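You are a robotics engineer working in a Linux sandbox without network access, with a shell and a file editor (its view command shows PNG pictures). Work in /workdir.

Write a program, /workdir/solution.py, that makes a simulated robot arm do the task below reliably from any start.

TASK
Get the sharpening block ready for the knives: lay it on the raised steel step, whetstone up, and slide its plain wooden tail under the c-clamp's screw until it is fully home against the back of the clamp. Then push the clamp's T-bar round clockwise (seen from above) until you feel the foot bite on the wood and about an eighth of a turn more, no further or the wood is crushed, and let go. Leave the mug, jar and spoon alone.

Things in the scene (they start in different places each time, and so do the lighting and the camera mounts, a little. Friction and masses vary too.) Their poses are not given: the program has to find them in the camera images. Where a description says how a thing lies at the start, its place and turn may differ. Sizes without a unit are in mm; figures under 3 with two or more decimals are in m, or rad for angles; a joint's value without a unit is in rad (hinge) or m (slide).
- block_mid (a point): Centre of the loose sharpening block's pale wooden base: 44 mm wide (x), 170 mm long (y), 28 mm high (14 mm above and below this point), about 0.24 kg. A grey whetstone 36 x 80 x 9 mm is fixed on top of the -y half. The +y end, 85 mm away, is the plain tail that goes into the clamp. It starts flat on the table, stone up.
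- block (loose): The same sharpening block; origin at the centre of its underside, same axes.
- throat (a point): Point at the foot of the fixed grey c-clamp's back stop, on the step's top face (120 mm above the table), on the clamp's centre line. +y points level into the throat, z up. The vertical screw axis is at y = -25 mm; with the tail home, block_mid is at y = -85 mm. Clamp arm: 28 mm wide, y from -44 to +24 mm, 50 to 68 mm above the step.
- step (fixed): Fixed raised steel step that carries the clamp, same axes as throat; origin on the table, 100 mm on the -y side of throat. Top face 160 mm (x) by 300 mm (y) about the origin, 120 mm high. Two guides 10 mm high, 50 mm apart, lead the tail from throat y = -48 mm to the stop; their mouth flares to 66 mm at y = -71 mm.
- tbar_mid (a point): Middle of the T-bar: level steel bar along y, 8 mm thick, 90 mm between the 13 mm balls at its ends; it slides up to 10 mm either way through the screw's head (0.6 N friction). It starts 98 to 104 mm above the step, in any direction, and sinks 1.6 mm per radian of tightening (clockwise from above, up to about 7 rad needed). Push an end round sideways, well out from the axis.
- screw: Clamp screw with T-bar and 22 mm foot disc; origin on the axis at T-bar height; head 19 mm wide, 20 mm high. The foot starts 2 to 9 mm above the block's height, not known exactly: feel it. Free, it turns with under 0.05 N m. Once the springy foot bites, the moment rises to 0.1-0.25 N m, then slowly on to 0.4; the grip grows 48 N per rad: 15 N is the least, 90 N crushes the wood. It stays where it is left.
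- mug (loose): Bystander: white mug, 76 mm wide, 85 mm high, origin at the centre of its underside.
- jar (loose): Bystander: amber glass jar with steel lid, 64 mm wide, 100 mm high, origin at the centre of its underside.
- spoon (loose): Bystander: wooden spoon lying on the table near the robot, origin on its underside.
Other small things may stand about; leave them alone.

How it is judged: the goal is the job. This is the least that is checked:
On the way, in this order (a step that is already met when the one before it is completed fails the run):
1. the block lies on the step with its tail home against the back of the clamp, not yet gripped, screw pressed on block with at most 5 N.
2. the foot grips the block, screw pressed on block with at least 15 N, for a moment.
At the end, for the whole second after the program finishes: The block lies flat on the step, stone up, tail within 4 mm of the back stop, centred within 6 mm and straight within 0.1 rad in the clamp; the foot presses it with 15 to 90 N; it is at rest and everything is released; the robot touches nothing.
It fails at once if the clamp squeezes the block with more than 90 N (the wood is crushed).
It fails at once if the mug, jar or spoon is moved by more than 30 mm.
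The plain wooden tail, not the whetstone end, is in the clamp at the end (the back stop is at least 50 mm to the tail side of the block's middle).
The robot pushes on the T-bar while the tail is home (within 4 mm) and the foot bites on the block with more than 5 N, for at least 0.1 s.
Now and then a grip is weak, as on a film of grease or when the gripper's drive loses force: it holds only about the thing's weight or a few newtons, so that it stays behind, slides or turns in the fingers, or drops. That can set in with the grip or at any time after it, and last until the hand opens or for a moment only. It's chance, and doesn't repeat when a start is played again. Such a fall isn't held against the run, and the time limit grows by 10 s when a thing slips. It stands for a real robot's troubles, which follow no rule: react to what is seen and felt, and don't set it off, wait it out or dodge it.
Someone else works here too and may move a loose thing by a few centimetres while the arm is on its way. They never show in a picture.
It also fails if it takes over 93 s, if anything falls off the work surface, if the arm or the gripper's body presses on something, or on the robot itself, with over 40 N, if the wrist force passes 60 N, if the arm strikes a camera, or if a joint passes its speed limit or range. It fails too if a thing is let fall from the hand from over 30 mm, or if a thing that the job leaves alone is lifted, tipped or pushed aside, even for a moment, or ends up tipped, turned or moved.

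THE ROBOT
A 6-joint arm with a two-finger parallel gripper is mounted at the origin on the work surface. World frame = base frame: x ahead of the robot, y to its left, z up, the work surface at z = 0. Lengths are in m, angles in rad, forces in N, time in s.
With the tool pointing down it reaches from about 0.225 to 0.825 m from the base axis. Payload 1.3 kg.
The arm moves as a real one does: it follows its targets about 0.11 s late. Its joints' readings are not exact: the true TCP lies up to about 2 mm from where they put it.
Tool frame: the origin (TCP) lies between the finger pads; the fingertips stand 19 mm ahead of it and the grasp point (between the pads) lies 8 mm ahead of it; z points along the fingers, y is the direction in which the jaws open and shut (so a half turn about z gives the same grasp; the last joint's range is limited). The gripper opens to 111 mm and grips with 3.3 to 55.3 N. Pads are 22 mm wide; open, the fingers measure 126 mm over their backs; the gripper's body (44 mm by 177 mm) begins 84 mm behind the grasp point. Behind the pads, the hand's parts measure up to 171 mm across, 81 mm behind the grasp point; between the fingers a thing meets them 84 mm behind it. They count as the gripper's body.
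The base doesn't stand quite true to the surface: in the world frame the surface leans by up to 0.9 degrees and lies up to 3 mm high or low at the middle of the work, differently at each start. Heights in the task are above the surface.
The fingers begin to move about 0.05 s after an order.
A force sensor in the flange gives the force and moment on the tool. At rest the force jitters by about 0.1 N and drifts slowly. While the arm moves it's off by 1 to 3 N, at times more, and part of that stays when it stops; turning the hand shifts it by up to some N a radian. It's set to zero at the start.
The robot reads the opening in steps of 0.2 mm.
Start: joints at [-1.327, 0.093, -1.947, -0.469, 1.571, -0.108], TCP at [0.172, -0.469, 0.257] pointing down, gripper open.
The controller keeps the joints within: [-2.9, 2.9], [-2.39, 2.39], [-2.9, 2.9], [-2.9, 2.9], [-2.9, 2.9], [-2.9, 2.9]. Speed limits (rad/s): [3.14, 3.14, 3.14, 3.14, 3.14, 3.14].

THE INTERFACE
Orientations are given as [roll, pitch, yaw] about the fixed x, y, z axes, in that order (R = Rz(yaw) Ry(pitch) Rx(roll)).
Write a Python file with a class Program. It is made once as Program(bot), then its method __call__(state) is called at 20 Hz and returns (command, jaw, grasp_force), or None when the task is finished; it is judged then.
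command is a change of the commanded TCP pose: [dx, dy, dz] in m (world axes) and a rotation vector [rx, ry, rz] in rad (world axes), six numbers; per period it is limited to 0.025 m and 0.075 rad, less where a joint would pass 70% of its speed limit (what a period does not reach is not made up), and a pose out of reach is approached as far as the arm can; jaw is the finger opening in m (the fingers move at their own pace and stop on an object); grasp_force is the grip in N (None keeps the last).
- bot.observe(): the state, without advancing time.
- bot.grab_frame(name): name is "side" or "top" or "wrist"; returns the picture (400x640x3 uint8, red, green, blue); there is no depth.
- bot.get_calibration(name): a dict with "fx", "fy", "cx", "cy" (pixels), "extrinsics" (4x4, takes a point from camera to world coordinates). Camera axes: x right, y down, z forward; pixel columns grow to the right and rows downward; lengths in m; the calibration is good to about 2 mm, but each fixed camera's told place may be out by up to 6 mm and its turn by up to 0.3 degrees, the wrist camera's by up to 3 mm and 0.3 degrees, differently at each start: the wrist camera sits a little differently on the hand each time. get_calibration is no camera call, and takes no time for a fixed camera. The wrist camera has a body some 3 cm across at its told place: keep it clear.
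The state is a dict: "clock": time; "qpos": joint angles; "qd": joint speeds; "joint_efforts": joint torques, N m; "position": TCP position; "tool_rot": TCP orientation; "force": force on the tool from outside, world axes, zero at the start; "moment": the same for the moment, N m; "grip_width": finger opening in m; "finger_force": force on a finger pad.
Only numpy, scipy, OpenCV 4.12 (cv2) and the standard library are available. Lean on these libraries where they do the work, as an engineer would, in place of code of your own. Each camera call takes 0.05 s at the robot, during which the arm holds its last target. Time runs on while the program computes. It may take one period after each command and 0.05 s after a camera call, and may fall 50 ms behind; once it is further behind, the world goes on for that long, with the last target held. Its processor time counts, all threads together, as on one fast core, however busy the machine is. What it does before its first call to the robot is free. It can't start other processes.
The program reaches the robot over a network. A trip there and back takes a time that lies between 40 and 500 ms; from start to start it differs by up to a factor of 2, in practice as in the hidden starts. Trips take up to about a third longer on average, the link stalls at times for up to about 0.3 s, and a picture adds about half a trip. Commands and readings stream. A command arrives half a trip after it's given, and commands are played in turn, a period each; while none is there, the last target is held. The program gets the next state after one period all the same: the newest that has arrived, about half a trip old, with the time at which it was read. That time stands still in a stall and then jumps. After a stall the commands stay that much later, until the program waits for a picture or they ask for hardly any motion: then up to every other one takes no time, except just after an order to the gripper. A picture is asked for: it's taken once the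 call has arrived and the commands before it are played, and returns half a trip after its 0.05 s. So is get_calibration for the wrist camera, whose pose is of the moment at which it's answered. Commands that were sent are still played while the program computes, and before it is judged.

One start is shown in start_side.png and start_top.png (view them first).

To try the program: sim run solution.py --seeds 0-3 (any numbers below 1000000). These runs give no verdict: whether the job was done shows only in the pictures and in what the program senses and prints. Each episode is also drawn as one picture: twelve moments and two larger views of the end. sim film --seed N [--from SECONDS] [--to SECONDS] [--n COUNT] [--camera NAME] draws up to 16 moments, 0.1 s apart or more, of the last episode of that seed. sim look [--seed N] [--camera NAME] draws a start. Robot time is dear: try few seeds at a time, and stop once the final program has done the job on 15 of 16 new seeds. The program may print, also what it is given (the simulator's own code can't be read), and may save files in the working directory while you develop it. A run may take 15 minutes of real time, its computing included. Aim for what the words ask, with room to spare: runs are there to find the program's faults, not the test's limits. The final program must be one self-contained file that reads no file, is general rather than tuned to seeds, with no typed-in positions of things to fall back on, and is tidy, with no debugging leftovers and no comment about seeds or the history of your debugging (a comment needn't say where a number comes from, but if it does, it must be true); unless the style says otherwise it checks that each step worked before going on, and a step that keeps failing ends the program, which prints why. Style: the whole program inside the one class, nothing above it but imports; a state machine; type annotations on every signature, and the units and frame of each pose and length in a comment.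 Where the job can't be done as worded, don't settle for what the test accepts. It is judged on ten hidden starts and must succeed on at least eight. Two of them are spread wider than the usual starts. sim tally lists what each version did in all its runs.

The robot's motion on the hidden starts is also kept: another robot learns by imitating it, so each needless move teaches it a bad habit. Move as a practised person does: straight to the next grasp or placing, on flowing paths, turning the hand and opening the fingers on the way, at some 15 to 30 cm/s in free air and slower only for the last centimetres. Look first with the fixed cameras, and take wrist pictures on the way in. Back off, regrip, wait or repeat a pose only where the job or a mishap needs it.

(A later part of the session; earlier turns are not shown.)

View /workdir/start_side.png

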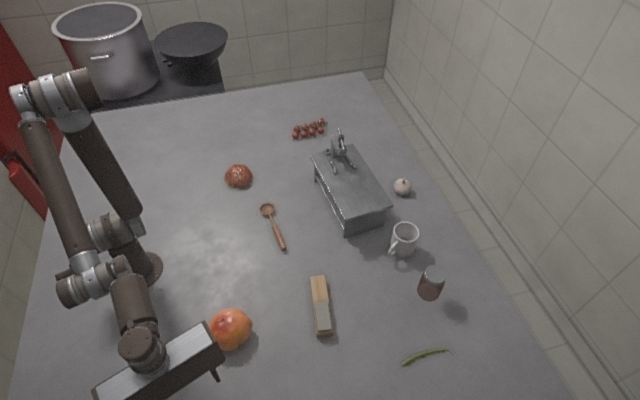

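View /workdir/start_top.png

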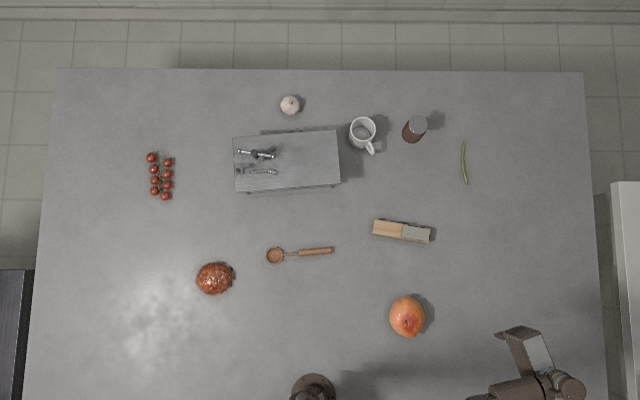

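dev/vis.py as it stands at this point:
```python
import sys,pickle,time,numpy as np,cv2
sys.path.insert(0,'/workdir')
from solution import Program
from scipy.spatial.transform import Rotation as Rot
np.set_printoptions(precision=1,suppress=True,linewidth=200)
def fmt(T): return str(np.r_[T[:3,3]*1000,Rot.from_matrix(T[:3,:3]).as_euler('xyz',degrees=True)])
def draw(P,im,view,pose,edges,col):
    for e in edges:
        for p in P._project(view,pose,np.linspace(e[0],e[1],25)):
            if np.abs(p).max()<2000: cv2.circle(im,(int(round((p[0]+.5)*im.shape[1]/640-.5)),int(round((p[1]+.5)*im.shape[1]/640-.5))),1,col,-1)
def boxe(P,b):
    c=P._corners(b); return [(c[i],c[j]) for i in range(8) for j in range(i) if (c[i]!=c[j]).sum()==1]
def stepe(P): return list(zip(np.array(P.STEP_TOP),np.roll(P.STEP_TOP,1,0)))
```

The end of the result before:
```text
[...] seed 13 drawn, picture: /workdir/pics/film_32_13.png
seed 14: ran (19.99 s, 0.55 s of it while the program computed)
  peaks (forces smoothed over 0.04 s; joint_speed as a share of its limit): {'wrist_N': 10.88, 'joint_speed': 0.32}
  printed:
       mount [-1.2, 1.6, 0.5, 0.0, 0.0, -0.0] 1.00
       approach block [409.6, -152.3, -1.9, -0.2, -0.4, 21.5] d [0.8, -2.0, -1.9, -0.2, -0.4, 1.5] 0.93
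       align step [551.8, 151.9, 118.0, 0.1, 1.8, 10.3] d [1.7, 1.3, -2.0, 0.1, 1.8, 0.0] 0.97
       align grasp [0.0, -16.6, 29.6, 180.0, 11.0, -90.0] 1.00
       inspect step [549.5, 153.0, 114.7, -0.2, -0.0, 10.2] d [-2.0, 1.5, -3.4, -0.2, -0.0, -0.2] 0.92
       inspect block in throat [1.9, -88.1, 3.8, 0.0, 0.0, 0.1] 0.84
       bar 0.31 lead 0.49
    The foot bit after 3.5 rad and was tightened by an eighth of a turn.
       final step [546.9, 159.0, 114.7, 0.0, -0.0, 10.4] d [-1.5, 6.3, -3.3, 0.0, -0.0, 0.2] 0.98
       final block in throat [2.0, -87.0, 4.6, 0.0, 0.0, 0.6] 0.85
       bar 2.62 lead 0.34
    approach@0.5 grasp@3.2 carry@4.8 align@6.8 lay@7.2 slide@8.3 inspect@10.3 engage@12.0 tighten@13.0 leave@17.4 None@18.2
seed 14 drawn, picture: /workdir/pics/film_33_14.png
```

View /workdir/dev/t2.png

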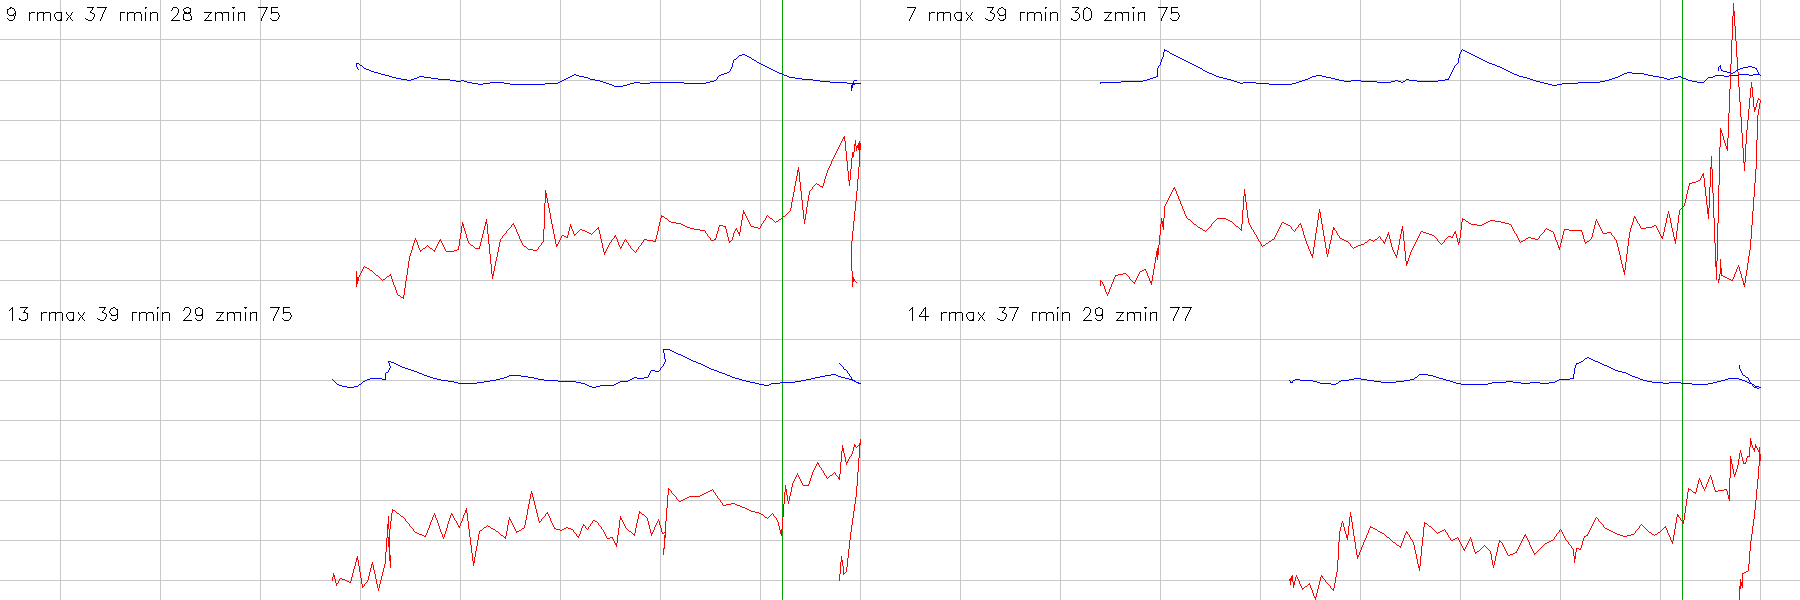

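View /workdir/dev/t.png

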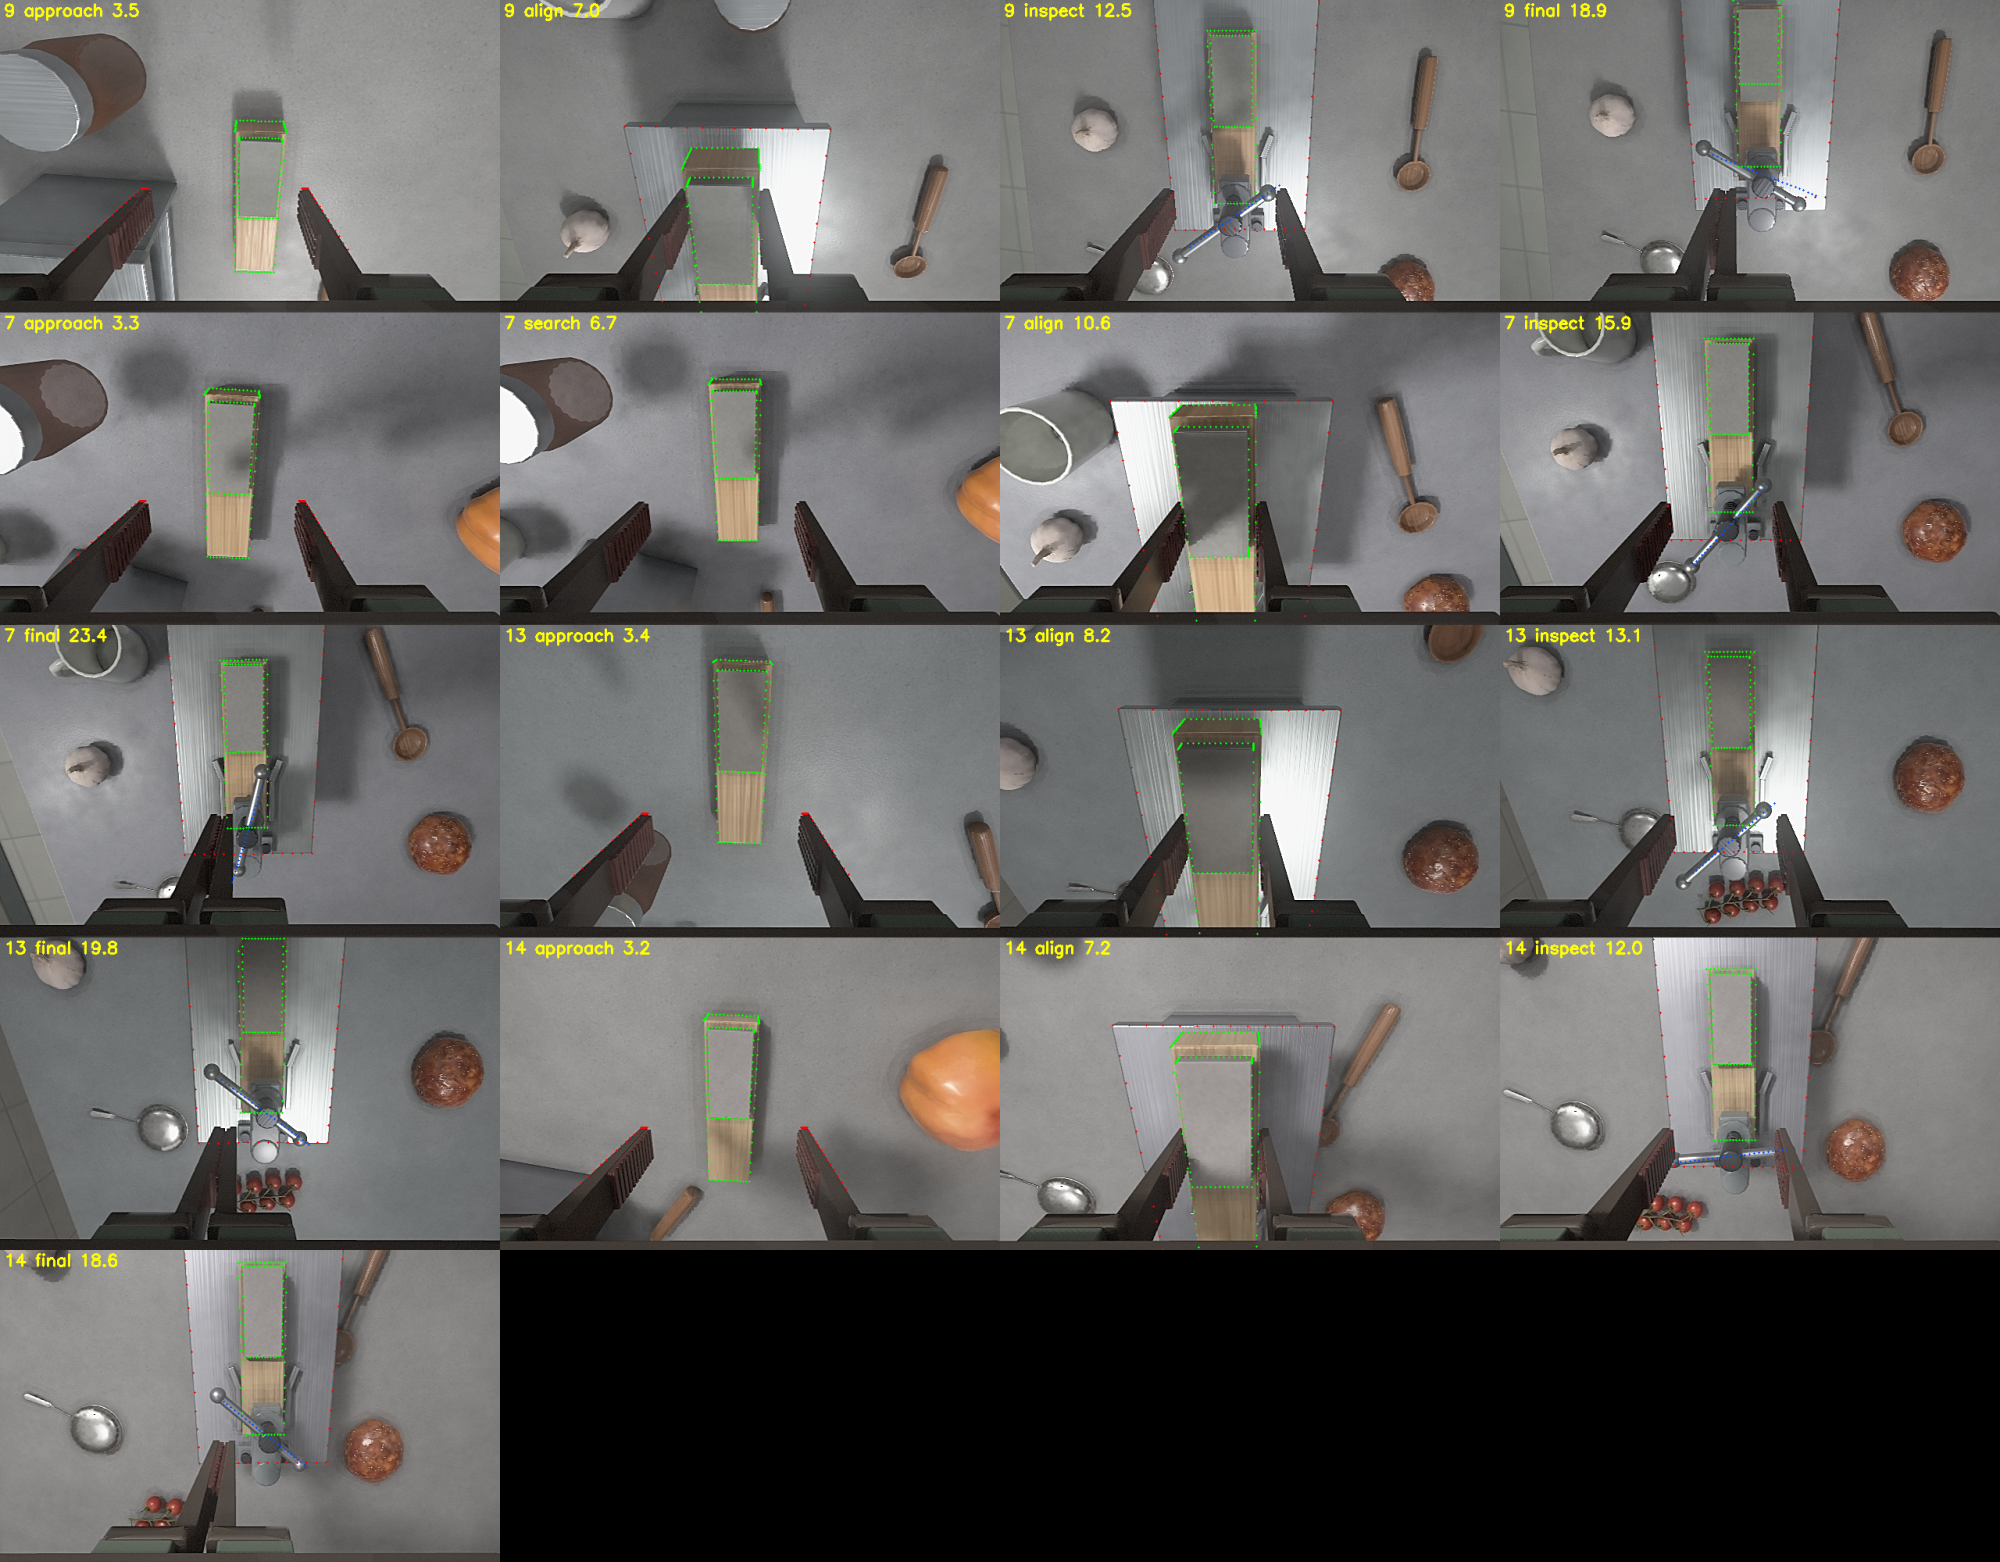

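```bash
cd /workdir; cat > dev/t9.py <<'E'
from vis import *
P=Program(None); TOP=np.array(P.STEP_TOP)
D={s:pickle.load(open(f'/workdir/dev/data/r{s}.pkl','rb')) for s in (0,1,2,3,4,5,7,9,13,14)}
def view(p):
    v=P._prepare(p['image'],p['lens'],p['pose']); P.state=p['state'];P.mount=np.linalg.inv(P._tool())@p['pose']; P._mask_hand(v); return v
for ins,roll in((0,.008),(0,0),(.0008,0),(.0008,.004)):
  P.STEP_TOP=TOP-np.sign(TOP+(0,.1,0))*ins; R=[]
  for s,d in D.items():
    a=[p for p in d['pics'] if p['name']=='align'][-1]; i=[p for p in d['pics'] if p['name']=='inspect'][0]
    P.state=[st for n,st,t,j in d['log'] if n=='slide' and st['clock']<i['state']['clock']][-1]; felt=P._tool()@i['held']
    ta,su=P._fit_step(view(a),a['throat'],(0.014, 0.014, 0.009, 0.012, roll, 0.025)); ta=P._level(ta@P._shift(0,-.168,0))@P._shift(0,.168,0)
    v=view(i); ti,su2=P._fit_step(v,i['throat'],(0.005, 0.006, 0.003, 0.005, 0, 0.012))
    b,su3=P._fit_block(v,ti@P._shift(0,-.085,0),(0.004, 0.02, 0.002, 0, 0, 0.04))
    R.append(np.r_[(np.linalg.inv(ta)@felt)[:3,3],(np.linalg.inv(P._level(ti))@felt)[:3,3],(np.linalg.inv(ti)@b)[:3,3]]*1000)
  R=np.array(R); print(ins,roll,'felt in align | felt in inspect | seen in inspect'); print(R.mean(0),R.std(0))
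print(R)
from scipy.ndimage import median_filter,uniform_filter1d
X=[];Y=[]
for s,d in D.items():
    P.throat=d['throat']; ms=[];bar=None;R=[]
    for n,st,t,j in d['log']:
        if n=='tighten':
            P.state=st; ms.append(st['moment']); b=P._pushed_to(P._axis()); bar=b if bar is None else bar+P._wrap(b-bar)
            R.append((st['clock'],bar,P._screw_torque(P._axis(),np.median(ms[:8],0))))
    R=np.array(R); R=R[np.r_[True,np.diff(R[:,0])>0]]; rate=np.r_[0,-np.diff(R[:,1])/np.diff(R[:,0])]; k=(R[:,1]<R[0,1]-.9)&(R[:,1]>R[-1,1]+1.0)
    X+=list(rate[k]);Y+=list(R[k,2]-np.median(R[k,2]))
X=np.array(X);Y=np.array(Y)
for lo in np.arange(0,3.5,.4): m=(X>=lo)&(X<lo+.4); print('%.1f %d %.4f'%(lo,m.sum(),np.median(Y[m]) if m.any() else 0))
E
python3 dev/t9.py
```

```text
0 0.008 felt in align | felt in inspect | seen in inspect
[  0.9 -86.6   1.3   2.4 -84.2   3.4   2.  -86.7   5.3] [0.8 0.9 0.9 1.  1.5 1.  0.7 1.1 1.1]
0 0 felt in align | felt in inspect | seen in inspect
[  1.1 -86.7   1.4   2.4 -84.2   3.4   2.  -86.7   5.3] [0.8 0.8 1.  1.  1.5 1.  0.7 1.1 1.1]
0.0008 0 felt in align | felt in inspect | seen in inspect
[  1.3 -85.4  -0.5   2.5 -83.1   0.3   2.3 -85.6   2.3] [0.8 0.8 1.  1.  1.4 1.1 0.7 1.  1. ]
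0.0008 0.004 felt in align | felt in inspect | seen in inspect
[  1.2 -85.2  -0.6   2.5 -83.1   0.3   2.3 -85.6   2.3] [0.8 0.9 0.8 1.  1.4 1.1 0.7 1.  1. ]
[[  2.  -85.5  -0.3   1.6 -82.5  -0.7   1.9 -84.7   2.8]
 [ -0.3 -85.2  -0.6   1.9 -82.5   1.6   2.  -86.    1.8]
 [  1.9 -85.6   0.3   2.4 -82.8   2.    2.7 -86.9   3.4]
 [ -0.1 -85.7  -0.8   0.8 -81.   -1.4   1.  -84.    3.1]
 [  1.2 -84.7  -1.4   2.8 -82.    0.8   2.9 -84.7   3.1]
 [  1.4 -85.9   0.    3.  -82.5  -0.5   1.9 -84.7   3.5]
 [  1.7 -86.9   0.1   2.4 -85.9  -0.7   1.7 -86.9   1.4]
 [  1.8 -83.9  -2.2   4.6 -82.7   0.3   3.  -85.2   1.3]
 [  1.9 -85.    0.2   3.5 -83.2   1.2   3.3 -86.1   1.5]
 [  1.  -83.9  -1.6   2.4 -85.5   0.6   2.1 -86.9   0.8]]
0.0 7 -0.0105
0.4 53 0.0017
0.8 185 -0.0038
1.2 141 -0.0000
1.6 80 0.0031
2.0 47 0.0078
2.4 4 0.0093
2.8 1 -0.0167
3.2 0 0.0000
```

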